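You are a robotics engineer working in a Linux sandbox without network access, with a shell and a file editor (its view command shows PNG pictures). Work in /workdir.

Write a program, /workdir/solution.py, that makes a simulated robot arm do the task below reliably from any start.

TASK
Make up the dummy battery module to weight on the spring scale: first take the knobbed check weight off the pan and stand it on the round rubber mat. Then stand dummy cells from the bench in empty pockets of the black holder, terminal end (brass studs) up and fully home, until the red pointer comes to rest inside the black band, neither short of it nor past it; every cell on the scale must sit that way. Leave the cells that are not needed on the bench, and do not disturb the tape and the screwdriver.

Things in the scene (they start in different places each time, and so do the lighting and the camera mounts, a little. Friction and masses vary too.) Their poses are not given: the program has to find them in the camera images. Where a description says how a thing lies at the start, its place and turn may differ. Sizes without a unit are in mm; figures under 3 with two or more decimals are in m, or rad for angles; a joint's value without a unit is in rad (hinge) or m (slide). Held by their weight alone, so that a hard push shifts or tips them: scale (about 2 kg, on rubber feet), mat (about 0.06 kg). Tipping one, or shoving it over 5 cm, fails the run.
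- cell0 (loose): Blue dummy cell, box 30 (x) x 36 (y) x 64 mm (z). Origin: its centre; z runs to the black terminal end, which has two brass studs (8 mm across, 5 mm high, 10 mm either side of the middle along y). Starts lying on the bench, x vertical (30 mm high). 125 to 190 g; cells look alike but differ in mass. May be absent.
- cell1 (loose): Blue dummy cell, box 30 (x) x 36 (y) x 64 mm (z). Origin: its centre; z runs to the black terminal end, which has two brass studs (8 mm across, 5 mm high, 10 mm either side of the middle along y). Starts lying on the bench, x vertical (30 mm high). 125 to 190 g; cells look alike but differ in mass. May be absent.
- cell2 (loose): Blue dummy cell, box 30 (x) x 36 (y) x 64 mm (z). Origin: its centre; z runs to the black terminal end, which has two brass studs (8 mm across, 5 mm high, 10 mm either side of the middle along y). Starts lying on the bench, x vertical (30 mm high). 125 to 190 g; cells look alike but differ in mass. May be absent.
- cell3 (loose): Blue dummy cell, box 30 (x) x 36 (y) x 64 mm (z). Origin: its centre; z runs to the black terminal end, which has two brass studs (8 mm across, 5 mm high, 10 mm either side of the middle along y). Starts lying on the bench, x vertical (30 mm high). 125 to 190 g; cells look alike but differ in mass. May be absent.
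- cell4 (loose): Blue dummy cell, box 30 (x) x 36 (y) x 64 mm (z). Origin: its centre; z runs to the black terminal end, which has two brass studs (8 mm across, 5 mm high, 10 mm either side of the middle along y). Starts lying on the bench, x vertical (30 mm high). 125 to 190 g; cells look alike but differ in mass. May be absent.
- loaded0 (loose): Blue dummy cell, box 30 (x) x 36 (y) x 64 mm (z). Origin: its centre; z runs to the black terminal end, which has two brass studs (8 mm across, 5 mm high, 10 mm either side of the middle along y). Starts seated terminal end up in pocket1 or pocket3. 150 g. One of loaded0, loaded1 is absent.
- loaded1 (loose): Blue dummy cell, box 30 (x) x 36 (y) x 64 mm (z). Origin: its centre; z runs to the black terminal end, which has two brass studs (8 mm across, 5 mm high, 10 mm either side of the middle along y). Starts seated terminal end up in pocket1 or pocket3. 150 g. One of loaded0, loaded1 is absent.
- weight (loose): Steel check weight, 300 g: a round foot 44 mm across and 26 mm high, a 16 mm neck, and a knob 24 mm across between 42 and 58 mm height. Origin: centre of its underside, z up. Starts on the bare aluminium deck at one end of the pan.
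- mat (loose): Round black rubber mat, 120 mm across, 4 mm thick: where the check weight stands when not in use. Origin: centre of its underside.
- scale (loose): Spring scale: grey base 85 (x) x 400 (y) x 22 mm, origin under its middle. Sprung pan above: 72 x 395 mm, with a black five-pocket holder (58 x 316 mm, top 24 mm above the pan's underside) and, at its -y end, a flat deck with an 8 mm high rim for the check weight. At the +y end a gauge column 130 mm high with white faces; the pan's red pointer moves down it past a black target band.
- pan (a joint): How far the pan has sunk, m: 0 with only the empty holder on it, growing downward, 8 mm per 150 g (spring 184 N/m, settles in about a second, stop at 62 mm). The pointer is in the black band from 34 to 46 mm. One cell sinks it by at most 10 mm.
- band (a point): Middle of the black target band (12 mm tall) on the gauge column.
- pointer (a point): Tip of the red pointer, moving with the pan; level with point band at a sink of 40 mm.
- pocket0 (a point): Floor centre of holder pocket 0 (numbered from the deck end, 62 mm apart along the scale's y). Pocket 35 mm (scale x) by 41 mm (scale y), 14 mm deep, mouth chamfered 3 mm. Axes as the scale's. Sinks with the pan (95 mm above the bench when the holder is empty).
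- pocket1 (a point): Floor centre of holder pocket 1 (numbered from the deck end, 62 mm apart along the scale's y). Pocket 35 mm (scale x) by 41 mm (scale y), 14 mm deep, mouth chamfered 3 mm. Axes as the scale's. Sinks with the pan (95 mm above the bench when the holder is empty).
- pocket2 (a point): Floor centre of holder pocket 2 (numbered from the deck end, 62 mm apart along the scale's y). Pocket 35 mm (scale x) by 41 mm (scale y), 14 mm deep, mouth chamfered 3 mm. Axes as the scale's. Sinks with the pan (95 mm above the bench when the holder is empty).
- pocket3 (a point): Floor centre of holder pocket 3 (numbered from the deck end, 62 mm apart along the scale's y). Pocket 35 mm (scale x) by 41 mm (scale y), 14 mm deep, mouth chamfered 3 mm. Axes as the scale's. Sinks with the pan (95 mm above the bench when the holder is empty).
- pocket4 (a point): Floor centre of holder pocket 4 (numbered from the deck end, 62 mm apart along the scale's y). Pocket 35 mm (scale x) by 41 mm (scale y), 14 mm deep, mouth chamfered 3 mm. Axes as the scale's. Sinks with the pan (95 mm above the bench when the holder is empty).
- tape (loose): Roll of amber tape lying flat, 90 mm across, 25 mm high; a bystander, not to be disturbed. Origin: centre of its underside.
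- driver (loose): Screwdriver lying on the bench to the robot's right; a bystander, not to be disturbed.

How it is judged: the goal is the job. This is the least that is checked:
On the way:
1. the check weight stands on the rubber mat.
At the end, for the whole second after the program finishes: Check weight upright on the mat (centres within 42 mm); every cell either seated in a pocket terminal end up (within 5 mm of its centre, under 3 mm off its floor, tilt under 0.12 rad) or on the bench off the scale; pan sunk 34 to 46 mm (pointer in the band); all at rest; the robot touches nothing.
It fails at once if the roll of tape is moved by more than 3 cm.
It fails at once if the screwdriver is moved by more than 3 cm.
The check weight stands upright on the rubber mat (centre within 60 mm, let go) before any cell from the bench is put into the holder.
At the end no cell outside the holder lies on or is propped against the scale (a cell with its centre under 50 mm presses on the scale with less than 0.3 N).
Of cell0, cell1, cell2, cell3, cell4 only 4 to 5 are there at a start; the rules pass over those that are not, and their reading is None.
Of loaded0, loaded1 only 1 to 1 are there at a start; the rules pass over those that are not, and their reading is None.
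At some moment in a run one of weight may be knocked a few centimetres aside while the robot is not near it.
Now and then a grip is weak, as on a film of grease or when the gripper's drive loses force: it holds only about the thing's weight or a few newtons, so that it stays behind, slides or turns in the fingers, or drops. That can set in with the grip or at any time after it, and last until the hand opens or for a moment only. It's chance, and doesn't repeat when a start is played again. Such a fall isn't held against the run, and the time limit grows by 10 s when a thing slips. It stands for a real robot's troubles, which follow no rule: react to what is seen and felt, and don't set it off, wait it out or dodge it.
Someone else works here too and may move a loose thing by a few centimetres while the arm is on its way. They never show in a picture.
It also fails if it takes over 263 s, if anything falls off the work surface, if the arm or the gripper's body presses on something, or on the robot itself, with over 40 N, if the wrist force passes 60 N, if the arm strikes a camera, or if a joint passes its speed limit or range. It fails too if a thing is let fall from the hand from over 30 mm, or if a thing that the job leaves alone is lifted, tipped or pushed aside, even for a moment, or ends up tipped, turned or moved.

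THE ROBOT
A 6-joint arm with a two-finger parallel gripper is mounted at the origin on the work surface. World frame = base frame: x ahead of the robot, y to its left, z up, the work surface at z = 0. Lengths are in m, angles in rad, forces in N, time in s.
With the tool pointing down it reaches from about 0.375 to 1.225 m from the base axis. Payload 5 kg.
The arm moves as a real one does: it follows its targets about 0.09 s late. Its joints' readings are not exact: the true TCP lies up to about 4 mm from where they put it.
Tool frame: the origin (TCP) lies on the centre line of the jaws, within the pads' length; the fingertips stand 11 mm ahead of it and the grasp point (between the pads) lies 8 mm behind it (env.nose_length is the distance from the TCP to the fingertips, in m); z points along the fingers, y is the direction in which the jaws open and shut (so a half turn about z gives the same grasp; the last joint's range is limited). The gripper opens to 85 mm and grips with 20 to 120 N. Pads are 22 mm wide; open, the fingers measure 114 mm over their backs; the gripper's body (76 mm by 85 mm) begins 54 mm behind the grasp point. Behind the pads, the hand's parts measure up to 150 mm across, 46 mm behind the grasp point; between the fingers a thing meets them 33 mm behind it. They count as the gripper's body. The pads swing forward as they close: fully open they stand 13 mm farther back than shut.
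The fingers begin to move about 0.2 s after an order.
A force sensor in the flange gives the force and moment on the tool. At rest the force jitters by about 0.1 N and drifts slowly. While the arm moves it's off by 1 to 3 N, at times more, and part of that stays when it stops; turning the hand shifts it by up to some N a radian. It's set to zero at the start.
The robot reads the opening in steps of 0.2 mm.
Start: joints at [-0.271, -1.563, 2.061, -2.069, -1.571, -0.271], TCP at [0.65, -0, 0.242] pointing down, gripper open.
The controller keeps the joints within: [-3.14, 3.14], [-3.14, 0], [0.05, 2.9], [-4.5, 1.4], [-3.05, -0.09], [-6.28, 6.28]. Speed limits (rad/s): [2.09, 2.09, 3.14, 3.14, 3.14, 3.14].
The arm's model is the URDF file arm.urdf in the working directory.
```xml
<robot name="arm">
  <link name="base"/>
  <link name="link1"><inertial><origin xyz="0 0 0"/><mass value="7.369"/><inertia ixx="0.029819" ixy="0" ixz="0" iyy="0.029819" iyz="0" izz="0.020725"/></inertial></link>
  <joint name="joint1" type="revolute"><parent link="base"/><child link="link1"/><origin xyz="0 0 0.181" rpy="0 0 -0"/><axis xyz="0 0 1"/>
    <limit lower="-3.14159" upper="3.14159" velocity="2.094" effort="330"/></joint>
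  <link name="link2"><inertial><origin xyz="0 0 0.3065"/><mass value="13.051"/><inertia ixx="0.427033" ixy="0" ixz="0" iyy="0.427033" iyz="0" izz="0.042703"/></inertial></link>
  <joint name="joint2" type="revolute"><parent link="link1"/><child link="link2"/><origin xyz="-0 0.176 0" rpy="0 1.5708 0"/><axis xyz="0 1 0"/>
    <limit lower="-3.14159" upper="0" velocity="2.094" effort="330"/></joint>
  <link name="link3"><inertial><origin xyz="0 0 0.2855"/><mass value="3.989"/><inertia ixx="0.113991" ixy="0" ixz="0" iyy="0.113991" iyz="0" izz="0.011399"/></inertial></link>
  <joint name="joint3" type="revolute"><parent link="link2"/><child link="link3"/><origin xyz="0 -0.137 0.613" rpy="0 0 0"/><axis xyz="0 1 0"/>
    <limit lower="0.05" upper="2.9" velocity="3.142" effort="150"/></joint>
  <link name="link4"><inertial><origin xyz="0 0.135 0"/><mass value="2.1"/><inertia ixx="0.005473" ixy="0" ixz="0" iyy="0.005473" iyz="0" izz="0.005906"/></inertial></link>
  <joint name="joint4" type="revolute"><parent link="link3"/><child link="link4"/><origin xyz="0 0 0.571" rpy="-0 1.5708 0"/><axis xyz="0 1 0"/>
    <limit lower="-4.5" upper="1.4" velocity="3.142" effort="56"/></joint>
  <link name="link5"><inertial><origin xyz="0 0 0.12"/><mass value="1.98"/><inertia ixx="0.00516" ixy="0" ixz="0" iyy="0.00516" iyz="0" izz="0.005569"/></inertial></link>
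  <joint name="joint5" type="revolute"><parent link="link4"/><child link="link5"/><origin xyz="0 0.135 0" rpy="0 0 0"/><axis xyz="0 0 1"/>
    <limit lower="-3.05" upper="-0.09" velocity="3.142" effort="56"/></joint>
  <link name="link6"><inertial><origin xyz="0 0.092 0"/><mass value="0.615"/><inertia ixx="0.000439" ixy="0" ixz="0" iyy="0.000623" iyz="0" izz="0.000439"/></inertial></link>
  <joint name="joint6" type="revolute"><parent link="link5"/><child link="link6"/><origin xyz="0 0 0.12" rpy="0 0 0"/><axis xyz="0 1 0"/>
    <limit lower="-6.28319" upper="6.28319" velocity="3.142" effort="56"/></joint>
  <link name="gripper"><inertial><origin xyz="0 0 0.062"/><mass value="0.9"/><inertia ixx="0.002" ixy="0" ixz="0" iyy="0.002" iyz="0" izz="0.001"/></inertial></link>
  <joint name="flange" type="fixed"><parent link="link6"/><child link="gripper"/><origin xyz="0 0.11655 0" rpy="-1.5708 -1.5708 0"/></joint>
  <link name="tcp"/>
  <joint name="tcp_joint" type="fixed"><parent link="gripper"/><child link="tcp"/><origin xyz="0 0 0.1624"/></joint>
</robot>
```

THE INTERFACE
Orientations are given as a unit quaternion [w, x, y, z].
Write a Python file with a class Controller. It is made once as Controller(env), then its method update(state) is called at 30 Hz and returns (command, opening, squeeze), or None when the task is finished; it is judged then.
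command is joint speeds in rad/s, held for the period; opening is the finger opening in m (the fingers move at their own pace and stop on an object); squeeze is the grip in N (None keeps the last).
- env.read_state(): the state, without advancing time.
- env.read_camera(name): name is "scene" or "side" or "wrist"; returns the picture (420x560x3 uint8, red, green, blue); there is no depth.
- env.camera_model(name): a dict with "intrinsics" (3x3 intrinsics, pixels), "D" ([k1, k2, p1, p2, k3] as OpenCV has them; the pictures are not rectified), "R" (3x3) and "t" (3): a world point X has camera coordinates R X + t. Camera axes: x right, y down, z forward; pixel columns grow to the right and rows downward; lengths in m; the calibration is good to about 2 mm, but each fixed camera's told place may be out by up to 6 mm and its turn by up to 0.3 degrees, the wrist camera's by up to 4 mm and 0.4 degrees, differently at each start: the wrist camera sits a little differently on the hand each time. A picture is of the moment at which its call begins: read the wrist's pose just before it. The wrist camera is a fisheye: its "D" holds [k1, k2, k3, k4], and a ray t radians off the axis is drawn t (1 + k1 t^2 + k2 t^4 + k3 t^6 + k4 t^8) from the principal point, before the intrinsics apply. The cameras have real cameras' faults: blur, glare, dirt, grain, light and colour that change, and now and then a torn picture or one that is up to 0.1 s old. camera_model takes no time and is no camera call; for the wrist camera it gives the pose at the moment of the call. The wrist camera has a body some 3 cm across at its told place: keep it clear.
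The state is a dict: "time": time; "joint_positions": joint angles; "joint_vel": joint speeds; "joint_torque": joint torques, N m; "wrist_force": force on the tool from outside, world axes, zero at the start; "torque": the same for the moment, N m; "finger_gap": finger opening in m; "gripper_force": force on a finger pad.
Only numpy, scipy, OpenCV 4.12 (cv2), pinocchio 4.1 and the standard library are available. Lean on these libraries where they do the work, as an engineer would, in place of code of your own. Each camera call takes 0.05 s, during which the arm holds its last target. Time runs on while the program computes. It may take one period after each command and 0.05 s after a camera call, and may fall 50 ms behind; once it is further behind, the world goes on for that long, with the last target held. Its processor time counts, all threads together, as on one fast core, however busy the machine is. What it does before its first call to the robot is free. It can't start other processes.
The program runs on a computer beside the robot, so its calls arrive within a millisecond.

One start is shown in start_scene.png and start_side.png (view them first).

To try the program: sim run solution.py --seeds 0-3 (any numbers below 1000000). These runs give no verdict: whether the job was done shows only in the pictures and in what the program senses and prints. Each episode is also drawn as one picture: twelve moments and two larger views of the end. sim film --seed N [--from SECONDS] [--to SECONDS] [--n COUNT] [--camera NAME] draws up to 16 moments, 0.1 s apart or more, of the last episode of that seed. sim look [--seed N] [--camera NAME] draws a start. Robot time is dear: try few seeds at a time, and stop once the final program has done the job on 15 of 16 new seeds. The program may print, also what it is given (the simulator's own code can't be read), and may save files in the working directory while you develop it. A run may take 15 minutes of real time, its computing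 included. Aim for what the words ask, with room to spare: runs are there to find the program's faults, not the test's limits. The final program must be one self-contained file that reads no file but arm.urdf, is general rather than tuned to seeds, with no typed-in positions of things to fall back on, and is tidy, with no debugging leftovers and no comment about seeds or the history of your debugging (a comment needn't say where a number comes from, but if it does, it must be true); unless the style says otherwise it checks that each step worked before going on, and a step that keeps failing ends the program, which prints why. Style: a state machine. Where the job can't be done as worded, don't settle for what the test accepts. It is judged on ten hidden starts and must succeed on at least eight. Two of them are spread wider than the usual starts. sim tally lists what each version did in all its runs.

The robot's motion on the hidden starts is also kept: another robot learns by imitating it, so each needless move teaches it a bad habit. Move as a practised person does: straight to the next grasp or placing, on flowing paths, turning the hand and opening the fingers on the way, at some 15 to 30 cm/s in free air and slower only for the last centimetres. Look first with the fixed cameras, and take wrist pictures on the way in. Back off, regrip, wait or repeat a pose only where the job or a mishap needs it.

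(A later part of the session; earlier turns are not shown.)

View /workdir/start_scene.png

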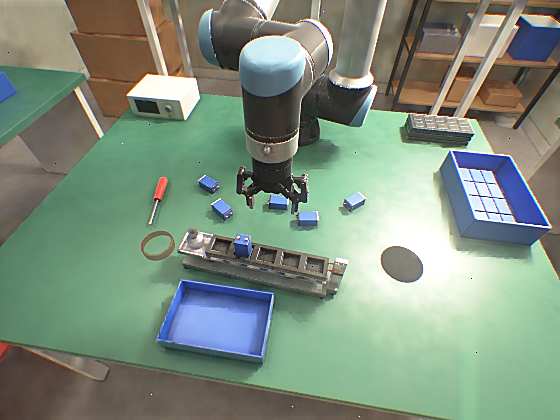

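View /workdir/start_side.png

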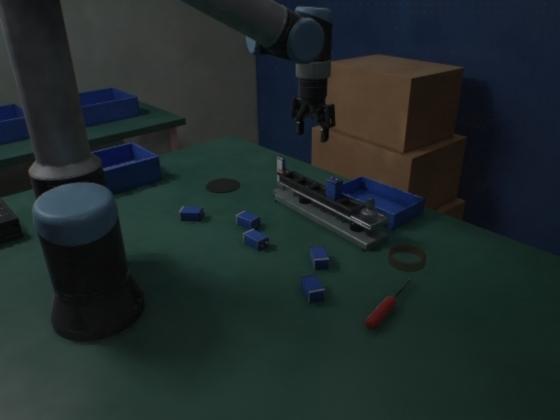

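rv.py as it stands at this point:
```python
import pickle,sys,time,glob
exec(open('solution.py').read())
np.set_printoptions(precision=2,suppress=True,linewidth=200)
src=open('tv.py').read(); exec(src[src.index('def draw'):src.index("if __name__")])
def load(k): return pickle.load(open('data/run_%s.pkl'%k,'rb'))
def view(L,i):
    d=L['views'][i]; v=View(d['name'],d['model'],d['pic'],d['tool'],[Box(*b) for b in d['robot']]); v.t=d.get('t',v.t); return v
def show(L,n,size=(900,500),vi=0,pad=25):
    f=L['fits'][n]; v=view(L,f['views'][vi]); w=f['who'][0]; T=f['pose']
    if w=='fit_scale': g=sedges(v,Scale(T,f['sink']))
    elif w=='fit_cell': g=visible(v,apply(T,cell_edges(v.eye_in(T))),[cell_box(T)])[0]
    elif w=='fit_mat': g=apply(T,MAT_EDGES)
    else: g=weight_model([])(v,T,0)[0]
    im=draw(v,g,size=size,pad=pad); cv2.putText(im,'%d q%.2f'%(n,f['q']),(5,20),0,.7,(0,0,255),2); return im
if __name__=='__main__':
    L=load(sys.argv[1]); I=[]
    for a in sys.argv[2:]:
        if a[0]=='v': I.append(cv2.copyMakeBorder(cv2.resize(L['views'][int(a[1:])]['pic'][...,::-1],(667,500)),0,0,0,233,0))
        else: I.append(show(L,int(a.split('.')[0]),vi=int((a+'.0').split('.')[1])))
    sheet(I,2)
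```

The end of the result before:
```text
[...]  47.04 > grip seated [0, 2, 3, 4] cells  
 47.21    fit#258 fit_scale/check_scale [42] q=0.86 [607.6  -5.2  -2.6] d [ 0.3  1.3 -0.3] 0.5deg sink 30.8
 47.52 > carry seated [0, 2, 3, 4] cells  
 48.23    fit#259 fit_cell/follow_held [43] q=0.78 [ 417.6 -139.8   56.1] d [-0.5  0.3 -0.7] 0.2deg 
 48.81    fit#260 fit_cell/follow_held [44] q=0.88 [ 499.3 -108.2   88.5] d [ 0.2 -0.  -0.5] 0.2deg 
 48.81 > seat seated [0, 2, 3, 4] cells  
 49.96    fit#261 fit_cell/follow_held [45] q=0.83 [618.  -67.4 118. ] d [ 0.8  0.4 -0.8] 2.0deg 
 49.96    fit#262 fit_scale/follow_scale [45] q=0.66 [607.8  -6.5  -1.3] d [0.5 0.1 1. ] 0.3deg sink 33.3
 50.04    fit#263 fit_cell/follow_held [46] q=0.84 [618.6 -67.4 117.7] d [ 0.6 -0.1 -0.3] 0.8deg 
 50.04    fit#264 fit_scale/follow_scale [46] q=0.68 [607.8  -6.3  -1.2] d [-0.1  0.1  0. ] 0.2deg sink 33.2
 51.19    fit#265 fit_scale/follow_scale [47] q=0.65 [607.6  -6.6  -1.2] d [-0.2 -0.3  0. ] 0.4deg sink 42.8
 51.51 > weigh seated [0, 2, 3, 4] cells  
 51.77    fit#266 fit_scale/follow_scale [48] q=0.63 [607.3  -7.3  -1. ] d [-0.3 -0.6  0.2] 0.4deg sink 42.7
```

```bash
cd /workdir; python3 - <<'E'
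from rv import *
L=load('97168'); M=load('19730')
sheet([show(L,n,size=(500,650),pad=15) for n in (48,49,60,404)]+[show(M,n,size=(500,650),pad=15) for n in (59,62,67,263)],4)
sheet([show(M,n,size=(1000,450),pad=15) for n in (77,79,81,83)]+[show(L,n,size=(1000,450),pad=15) for n in (65,394)],2,'z2.png')
for K in (L,M):
    T=K['ticks']; F=np.array([t['wrist_force'] for t in T]); 
    for i in np.where(np.linalg.norm(F,axis=1)>9)[0][:25]: print(round(T[i]['time'],2),T[i]['name'],F[i],T[i]['tool'][:3,3]*1e3,T[i]['finger_gap'])
    print([(round(t['time'],1),t['name'],round(t['cpu'],2)) for t in T if t['cpu']>.07])
E
```

View /workdir/z.png

View /workdir/z2.png

```text
8.08 put_down [-4.84 -4.34 15.3 ] [522.92 471.42  53.99] 0.021614
8.62 put_down [-10.08  -8.2   25.26] [523.47 471.66  54.02] 0.021614
8.65 put_down [-5.51 -5.03 11.44] [523.34 471.59  54.14] 0.021614
12.67 grip [ -8.94 -11.28  13.89] [473.12 225.67  21.57] 0.035096
12.7 grip [-7.35 -8.7   9.3 ] [473.13 225.66  21.6 ] 0.035096
12.73 grip [-7.82 -8.8   9.43] [473.13 225.66  21.6 ] 0.035096
12.77 carry [-7.33 -9.05  9.52] [473.13 225.66  21.61] 0.035096
12.8 carry [-7.41 -8.58  9.54] [473.13 225.66  21.6 ] 0.035096
12.83 carry [-6.96 -8.45  8.3 ] [473.12 225.66  21.61] 0.035096
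13.62 carry [-7.21 -5.05 -4.49] [500.61 208.27  80.46] 0.034881999999999996
13.65 carry [-7.45 -5.58 -3.84] [503.8  205.99  82.58] 0.034881999999999996
13.82 carry [-6.29 -7.78 -2.46] [531.44 188.46 101.22] 0.034881999999999996
13.88 carry [-6.49 -8.16 -2.76] [544.74 180.14 110.36] 0.034881999999999996
13.92 carry [-6.27 -8.14 -2.4 ] [551.64 175.83 115.11] 0.034881999999999996
13.95 carry [-6.75 -7.22 -1.05] [558.61 171.44 119.89] 0.034881999999999996
13.98 carry [-5.7  -7.14  0.68] [565.68 167.   124.76] 0.034881999999999996
14.02 seat [-5.86 -7.16 -0.97] [572.86 162.53 129.72] 0.034881999999999996
14.13 seat [-5.38 -6.69 -3.97] [590.02 151.74 142.03] 0.034881999999999996
14.23 seat [-4.21 -7.71 -2.75] [607.7  140.61 153.85] 0.034881999999999996
14.27 seat [-3.89 -9.65 -2.58] [614.   136.66 158.13] 0.034881999999999996
14.37 seat [-3.67 -8.36 -1.82] [631.5  125.58 170.15] 0.034881999999999996
14.4 seat [-2.08 -9.91 -2.19] [636.73 122.26 173.51] 0.034881999999999996
14.43 seat [-2.96 -8.13 -3.33] [641.58 119.19 176.33] 0.034881999999999996
14.57 seat [-2.03 -9.51 -0.79] [657.1  109.25 181.4 ] 0.034881999999999996
14.63 seat [-2.08 -9.55 -1.89] [662.38 105.8  180.12] 0.034881999999999996
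[(0.0, 'reach', 0.91), (8.1, 'put_down', 0.47), (17.0, 'reach', 0.11), (26.0, 'stand_back', 7.82), (35.1, 'stand_back', 4.45), (41.0, 'reach', 6.02), (62.1, 'reach', 0.12), (68.2, 'put_down', 10.96), (78.6, 'inspect', 0.18)]
8.2 put_down [-3.84 -4.99 16.14] [550.06 433.85  49.42] 0.022042
8.73 put_down [-10.92  -8.22  29.3 ] [550.91 434.12  49.46] 0.022042
8.77 put_down [-5.48 -4.71 13.01] [550.72 434.06  49.61] 0.022042
14.32 seat [-4.76  7.27 -2.85] [490.69 183.83 127.19] 0.034881999999999996
14.45 seat [-7.03  5.62 -2.69] [498.08 162.34 141.43] 0.034881999999999996
14.48 seat [-6.59  5.18 -3.55] [499.74 156.56 145.09] 0.034881999999999996
14.58 seat [-7.15  4.82 -2.94] [504.78 140.69 155.11] 0.034881999999999996
20.32 grip [-2.41 -1.25 15.99] [420.28 111.16  21.14] 0.035096
20.35 grip [-1.08  0.67 10.03] [420.27 111.16  21.17] 0.035096
20.38 grip [-0.96  0.84 10.71] [420.27 111.16  21.17] 0.035096
20.42 carry [-1.06  0.99 10.23] [420.27 111.16  21.17] 0.035096
20.45 carry [-1.13  0.97 10.01] [420.26 111.16  21.17] 0.035096
66.28 reach [-6.06  7.46 -0.14] [532.42 327.85 142.84] 0.053928
68.35 grip [-5.12  6.11  6.33] [530.85 406.    49.37] 0.023326
68.38 grip [-7.46  4.56  7.43] [530.99 406.14  49.59] 0.021828
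68.42 grip [-6.97  5.01  6.54] [530.95 406.12  49.58] 0.021828
68.45 grip [-6.8   4.57  6.28] [530.93 406.12  49.58] 0.021828
68.48 put_down [-6.66  4.95  5.59] [530.91 406.12  49.58] 0.021828
68.52 put_down [-6.63  4.76  6.02] [530.91 406.12  49.58] 0.021828
68.55 put_down [-6.61  5.02  5.25] [530.91 406.12  49.59] 0.021828
70.43 put_down [-9.8   1.51 18.28] [550.72 433.33  49.49] 0.021828
80.86 put_down [-15.96  -2.59  30.76] [551.57 433.69  49.58] 0.021828
80.89 put_down [-10.3    0.83  13.4 ] [551.39 433.61  49.73] 0.021828
[(0.0, 'reach', 0.89), (3.2, 'put_down', 0.2), (8.2, 'put_down', 0.48), (17.2, 'reach', 0.09), (20.4, 'carry', 0.07), (27.0, 'reach', 0.08), (35.4, 'reach', 10.04), (52.8, 'survey', 12.1), (64.4, 'reach', 0.11), (70.4, 'put_down', 10.93), (81.8, 'inspect', 0.14)]
```

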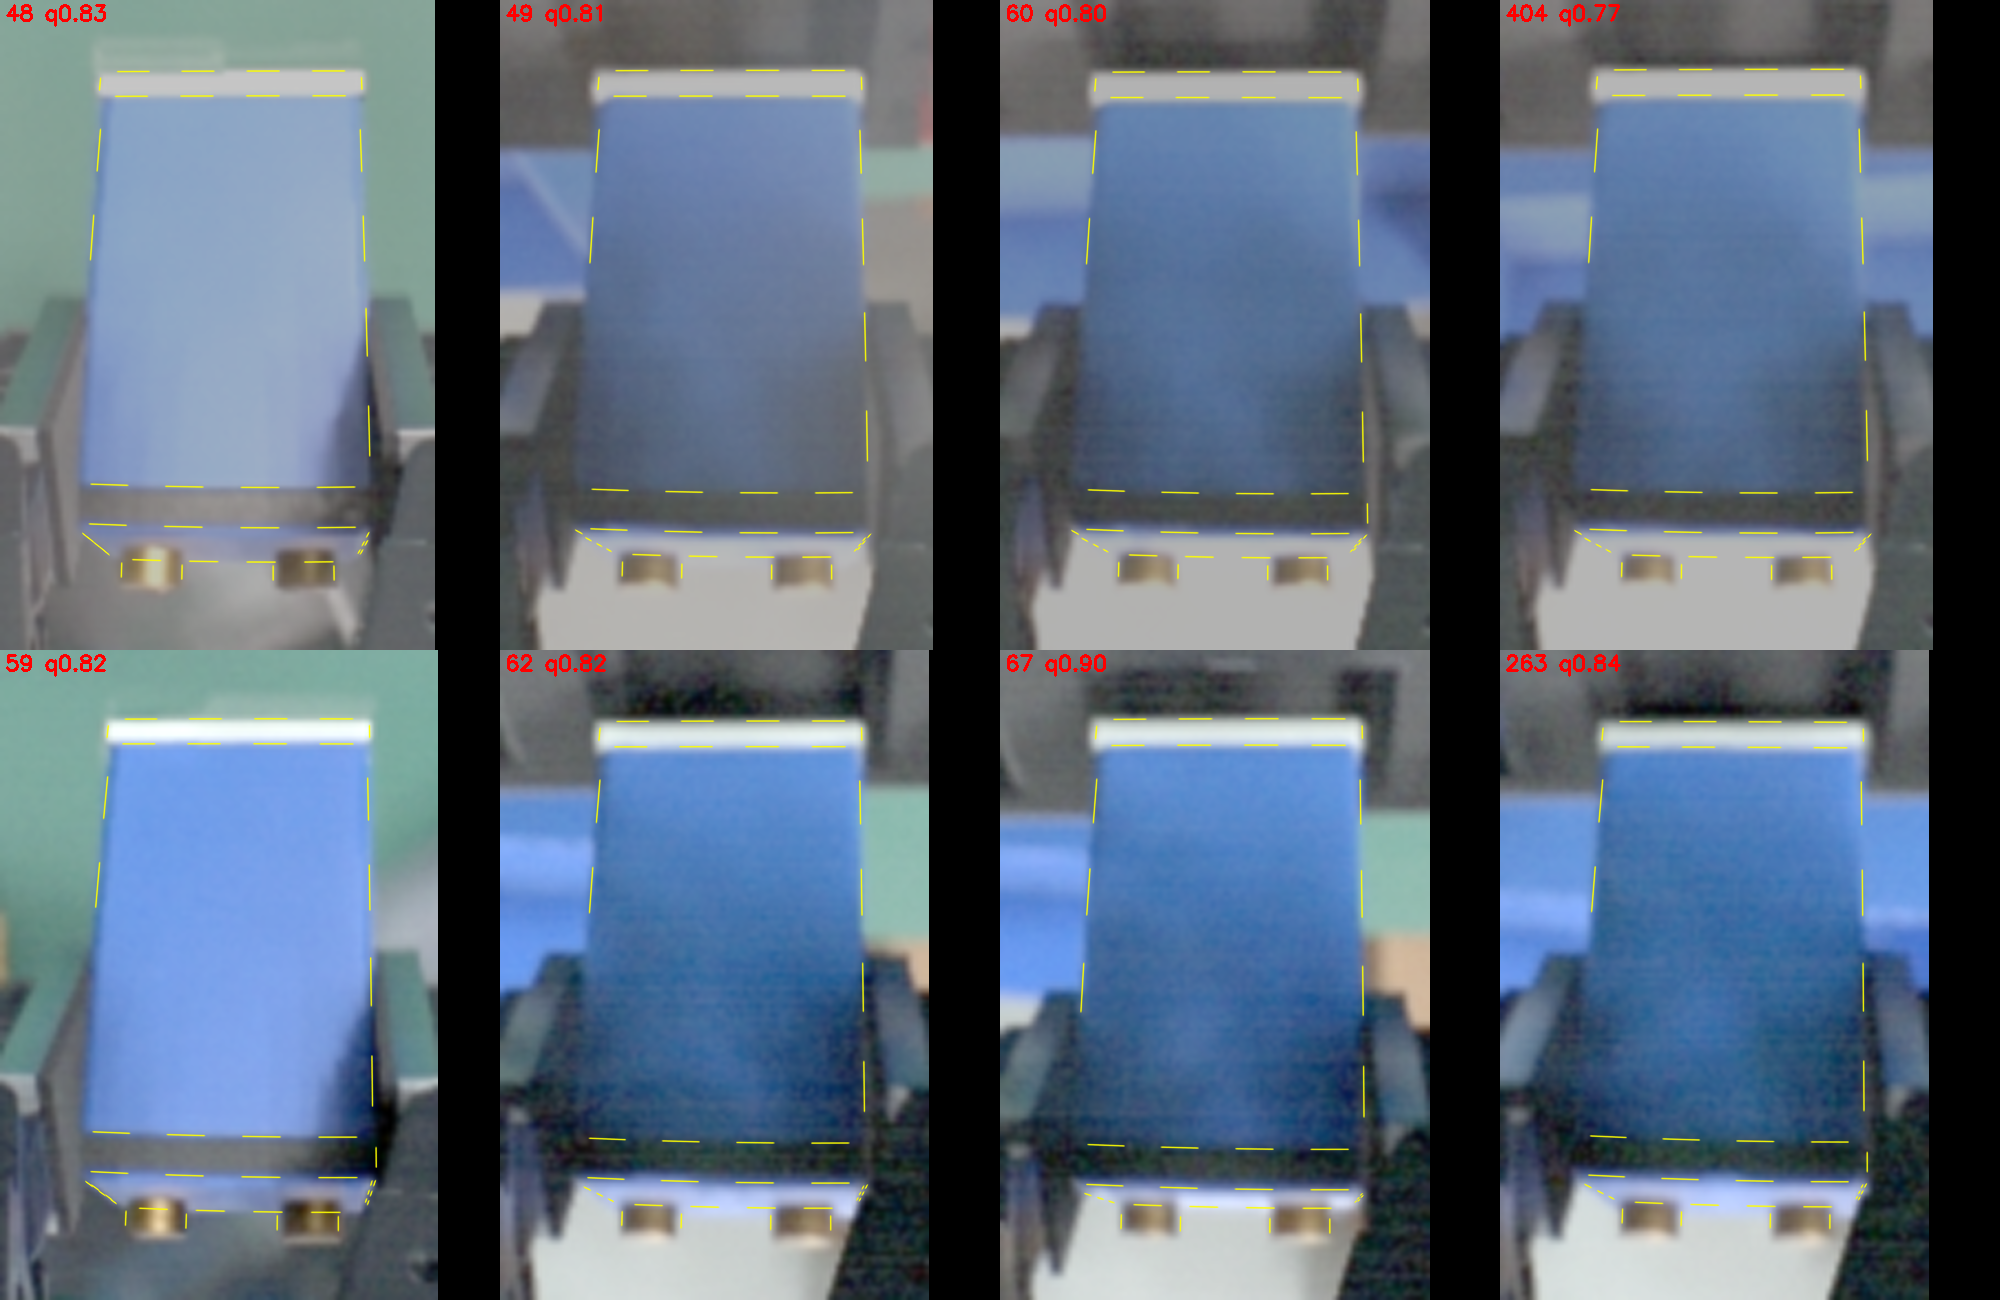

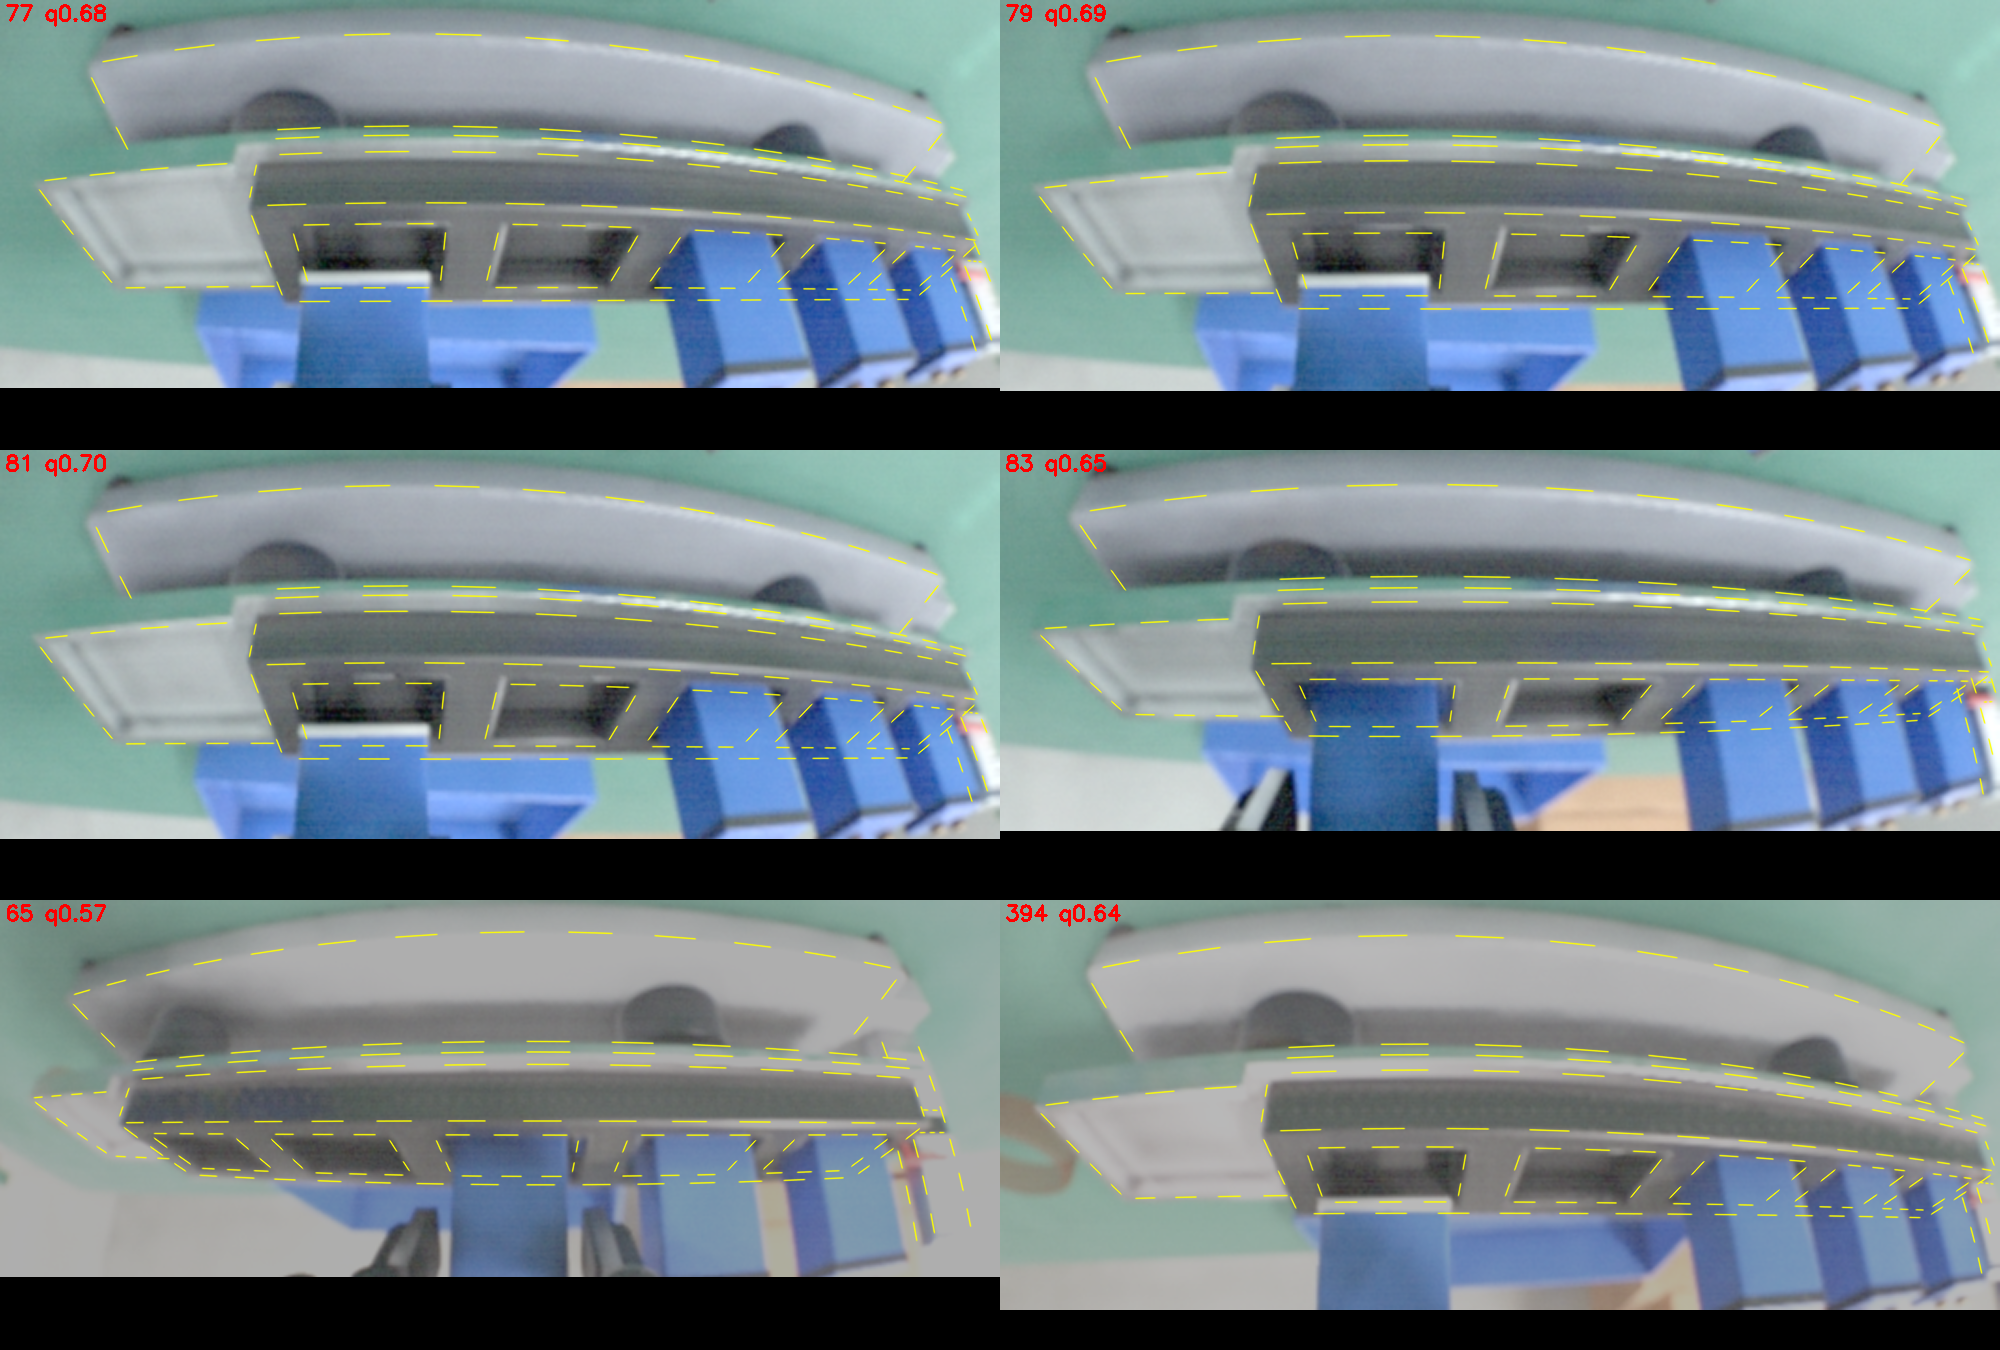

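```bash
cd /workdir; python3 - <<'E'
from rv import *
M=load('19730')
sheet([cv2.resize((255*(M['views'][i]['pic'][130:350,170:400,::-1]/255)**.6).astype(np.uint8),None,fx=2.5,fy=2.5,interpolation=cv2.INTER_CUBIC) for i in (23,24,25)],3)
for t in M['ticks']:
    if 22.9<t['time']<25.3: print(round(t['time'],2),t['wrist_force'],t['torque'],t['tool'][:3,3]*1e3,round(t['finger_gap']*1e3,1),round(t['gripper_force'],1))
E
sim film --seed 2 --from 38 --to 54 --n 12 --camera wrist
```

View /workdir/z.png

```text
22.92 [-5.11  4.75 -3.5 ] [-0.16  1.85 -0.  ] [601.33  -6.64 152.18] 34.9 59.9
22.95 [-5.06  4.98 -3.19] [-0.17  1.85 -0.02] [601.37  -6.63 152.18] 34.9 59.9
23.03 [-5.35  4.68 -3.66] [-0.16  1.86 -0.02] [601.37  -6.61 152.19] 34.9 59.9
23.12 [-5.06  4.74 -3.29] [-0.17  1.86 -0.02] [601.37  -6.63 152.21] 34.9 59.9
23.15 [-5.72  4.78 -3.07] [-0.16  1.87 -0.02] [601.37  -6.68 152.23] 34.9 59.9
23.18 [-5.24  4.82 -3.27] [-0.14  1.82 -0.  ] [601.35  -6.71 152.25] 34.9 59.8
23.22 [-4.37  4.67 -3.35] [-0.15  1.81 -0.01] [601.32  -6.75 152.3 ] 34.9 59.8
23.25 [-5.    4.67 -2.99] [-0.14  1.79 -0.  ] [601.24  -6.83 152.36] 35.5 23.3
23.28 [-5.39  5.41 -2.57] [-0.14  1.75 -0.  ] [601.04  -6.95 152.25] 35.7 16.3
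23.32 [-5.12  4.61 -2.72] [-0.14  1.71 -0.01] [600.83  -7.13 152.2 ] 35.7 14.9
23.35 [-5.77  4.33 -2.95] [-0.19  1.86 -0.03] [600.55  -7.37 151.93] 34.9 65.3
23.38 [-5.11  4.77 -2.83] [-0.19  1.88 -0.03] [600.28  -7.61 151.51] 34.9 65.4
23.42 [-5.18  4.86 -3.25] [-0.19  1.91 -0.03] [599.99  -7.86 150.86] 34.9 65.5
23.45 [-5.5   5.09 -3.17] [-0.2   1.94 -0.03] [599.73  -8.04 149.96] 34.9 65.5
23.48 [-5.43  4.31 -3.38] [-0.21  1.95 -0.03] [599.53  -8.19 148.86] 34.9 65.5
23.52 [-4.64  4.34 -3.7 ] [-0.21  1.93 -0.03] [599.48  -8.33 147.61] 34.9 65.5
23.55 [-5.16  4.74 -3.04] [-0.19  1.94 -0.03] [599.39  -8.37 146.12] 34.9 65.5
23.58 [-5.94  4.88 -3.13] [-0.19  1.92 -0.02] [599.36  -8.38 144.5 ] 34.9 65.5
23.62 [-5.07  4.33 -1.48] [-0.17  1.7  -0.01] [599.41  -8.39 142.81] 34.9 65.8
23.65 [-6.38  4.6  -1.7 ] [-0.16  1.71  0.01] [599.42  -8.41 140.93] 34.9 65.8
23.68 [-5.68  5.13 -1.82] [-0.16  1.72  0.01] [599.43  -8.4  138.94] 34.9 65.8
23.72 [-6.39  4.1  -1.5 ] [-0.16  1.7   0.01] [599.44  -8.39 136.87] 34.9 65.8
23.75 [-6.1   4.52 -0.88] [-0.14  1.66  0.01] [599.44  -8.39 134.77] 34.9 65.8
23.78 [-5.74  4.59 -0.33] [-0.12  1.63  0.02] [599.46  -8.39 132.68] 34.9 65.8
23.82 [-6.13  3.91 -0.04] [-0.11  1.59  0.03] [599.46  -8.38 130.63] 34.9 65.8
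23.85 [-6.14  4.32  0.09] [-0.1   1.57  0.04] [599.46  -8.38 128.66] 34.9 65.8
23.88 [-6.3   5.36 -0.06] [-0.09  1.53  0.05] [599.47  -8.39 126.79] 34.9 65.9
23.92 [-6.65  4.36  0.28] [-0.08  1.5   0.05] [599.47  -8.4  125.07] 34.9 65.9
23.95 [-6.27  5.9   0.53] [-0.06  1.47  0.06] [599.48  -8.38 123.53] 34.9 65.9
23.98 [-6.15  5.88  0.82] [-0.06  1.45  0.06] [599.47  -8.38 122.17] 34.9 65.9
24.02 [-6.43  5.6   0.37] [-0.05  1.44  0.07] [599.46  -8.38 121.  ] 34.9 66.0
24.05 [-6.75  5.04  0.73] [-0.06  1.42  0.07] [599.47  -8.38 120.1 ] 34.9 66.0
24.08 [-6.55  4.8   0.54] [-0.06  1.41  0.07] [599.48  -8.39 119.39] 34.9 66.0
24.12 [-6.36  4.72  0.69] [-0.07  1.4   0.07] [599.47  -8.38 118.84] 34.9 66.0
24.15 [-6.59  4.85  1.03] [-0.07  1.4   0.07] [599.48  -8.38 118.48] 34.9 66.0
24.18 [-6.84  4.94  1.45] [-0.06  1.41  0.06] [599.48  -8.39 118.28] 34.9 66.0
24.27 [-7.1   4.79  1.33] [-0.07  1.42  0.06] [599.49  -8.38 118.15] 34.9 66.0
24.3 [-6.6   4.8   1.77] [-0.06  1.43  0.07] [599.49  -8.39 118.16] 34.9 66.0
24.33 [-6.73  4.89  1.18] [-0.07  1.44  0.07] [599.49  -8.38 118.2 ] 34.9 66.0
24.37 [-6.32  5.08  0.7 ] [-0.07  1.47  0.07] [599.47  -8.37 118.33] 34.9 66.0
24.4 [-6.35  5.01  0.21] [-0.06  1.49  0.07] [599.47  -8.37 118.68] 34.9 66.0
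24.43 [-6.56  4.82 -0.13] [-0.07  1.51  0.06] [599.46  -8.38 119.26] 34.9 66.0
24.47 [-6.15  4.75 -0.37] [-0.09  1.52  0.05] [599.45  -8.38 120.13] 34.9 66.0
24.5 [-5.21  4.94 -1.3 ] [-0.11  1.55  0.03] [599.44  -8.38 121.31] 34.9 66.0
24.53 [-5.69  5.   -1.95] [-0.12  1.6   0.03] [599.43  -8.38 122.82] 34.9 66.0
24.57 [-6.13  4.49 -2.09] [-0.15  1.63  0.02] [599.43  -8.38 124.66] 34.9 66.0
24.6 [-6.02  4.63 -2.64] [-0.18  1.68 -0.  ] [599.42  -8.39 126.74] 34.9 66.0
24.63 [-5.75  4.79 -3.42] [-0.18  1.73 -0.01] [599.42  -8.38 129.06] 34.9 66.0
24.67 [-5.48  5.02 -3.3 ] [-0.21  1.8  -0.02] [599.42  -8.39 131.55] 34.9 65.9
24.7 [-5.25  5.39 -3.64] [-0.23  1.85 -0.04] [599.41  -8.39 134.15] 34.9 65.9
24.73 [-4.31  5.11 -4.03] [-0.23  1.89 -0.04] [599.41  -8.38 136.76] 34.9 65.8
24.77 [-3.97  4.38 -4.62] [-0.2   1.92 -0.02] [599.41  -8.37 139.34] 34.9 65.8
24.8 [-4.83  4.98 -4.58] [-0.19  1.9  -0.01] [599.4   -8.36 141.82] 34.9 65.7
24.83 [-5.12  4.99 -4.26] [-0.2   1.9  -0.01] [599.4   -8.36 144.12] 34.9 65.7
24.87 [-5.21  4.67 -3.63] [-0.19  1.89 -0.02] [599.4   -8.35 146.19] 34.9 65.7
24.9 [-4.78  4.86 -4.5 ] [-0.2   1.88 -0.02] [599.41  -8.34 147.98] 34.9 65.7
24.93 [-4.84  4.94 -3.92] [-0.19  1.87 -0.02] [599.42  -8.35 149.47] 34.9 65.7
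24.97 [-4.77  4.52 -4.33] [-0.21  1.87 -0.02] [599.42  -8.35 150.61] 34.9 65.7
25.0 [-4.55  4.33 -3.85] [-0.21  1.88 -0.02] [599.42  -8.35 151.43] 34.9 65.7
25.03 [-4.73  4.66 -3.98] [-0.2   1.89 -0.01] [599.42  -8.35 151.96] 34.9 65.7
25.07 [-4.85  4.36 -4.03] [-0.2   1.91 -0.02] [599.42  -8.35 152.25] 34.9 65.7
25.1 [-4.82  4.63 -4.17] [-0.2   1.93 -0.03] [599.4   -8.35 152.36] 34.9 65.7
25.13 [-5.22  5.04 -4.1 ] [-0.2   1.93 -0.01] [599.4   -8.35 152.41] 34.9 65.7
25.17 [-4.98  4.64 -4.07] [-0.2   1.93 -0.02] [599.39  -8.35 152.41] 34.9 65.7
25.25 [-4.61  4.74 -4.09] [-0.2   1.92 -0.02] [599.37  -8.34 152.35] 34.9 65.7
picture: /workdir/pics/part_0_2.png
```

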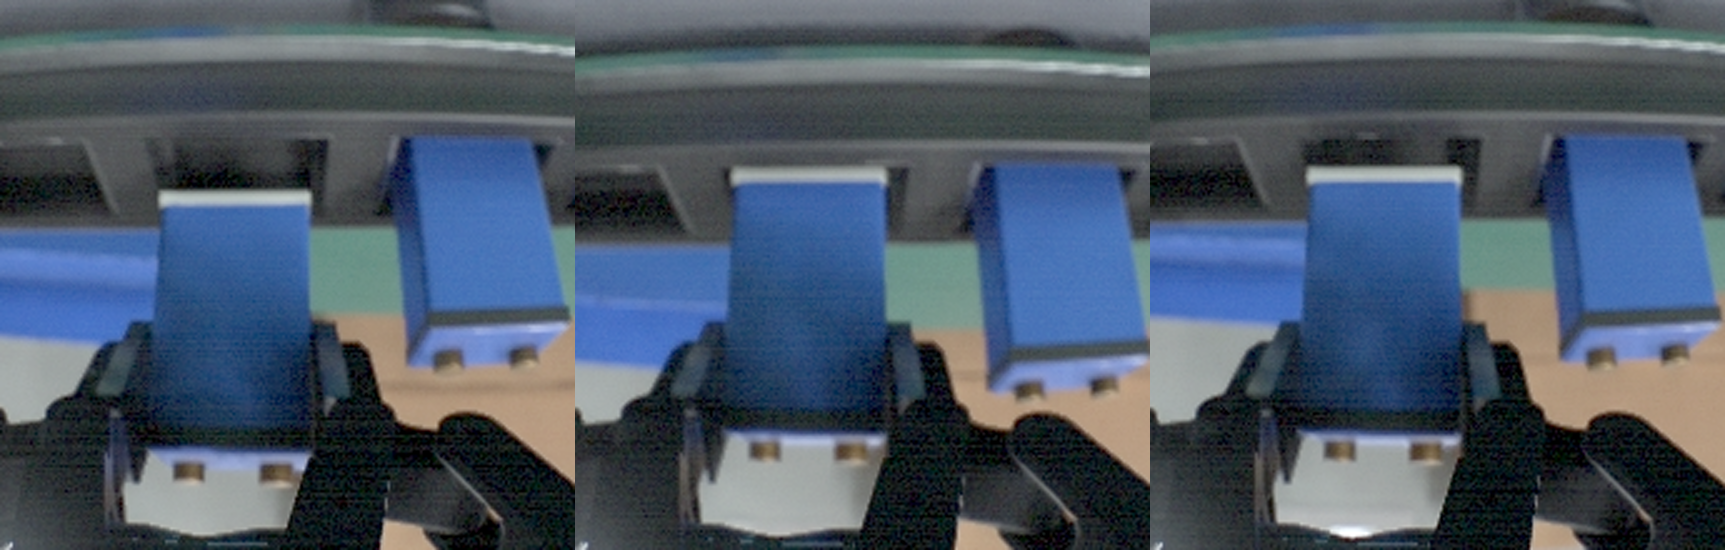

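View /workdir/pics/part_0_2.png

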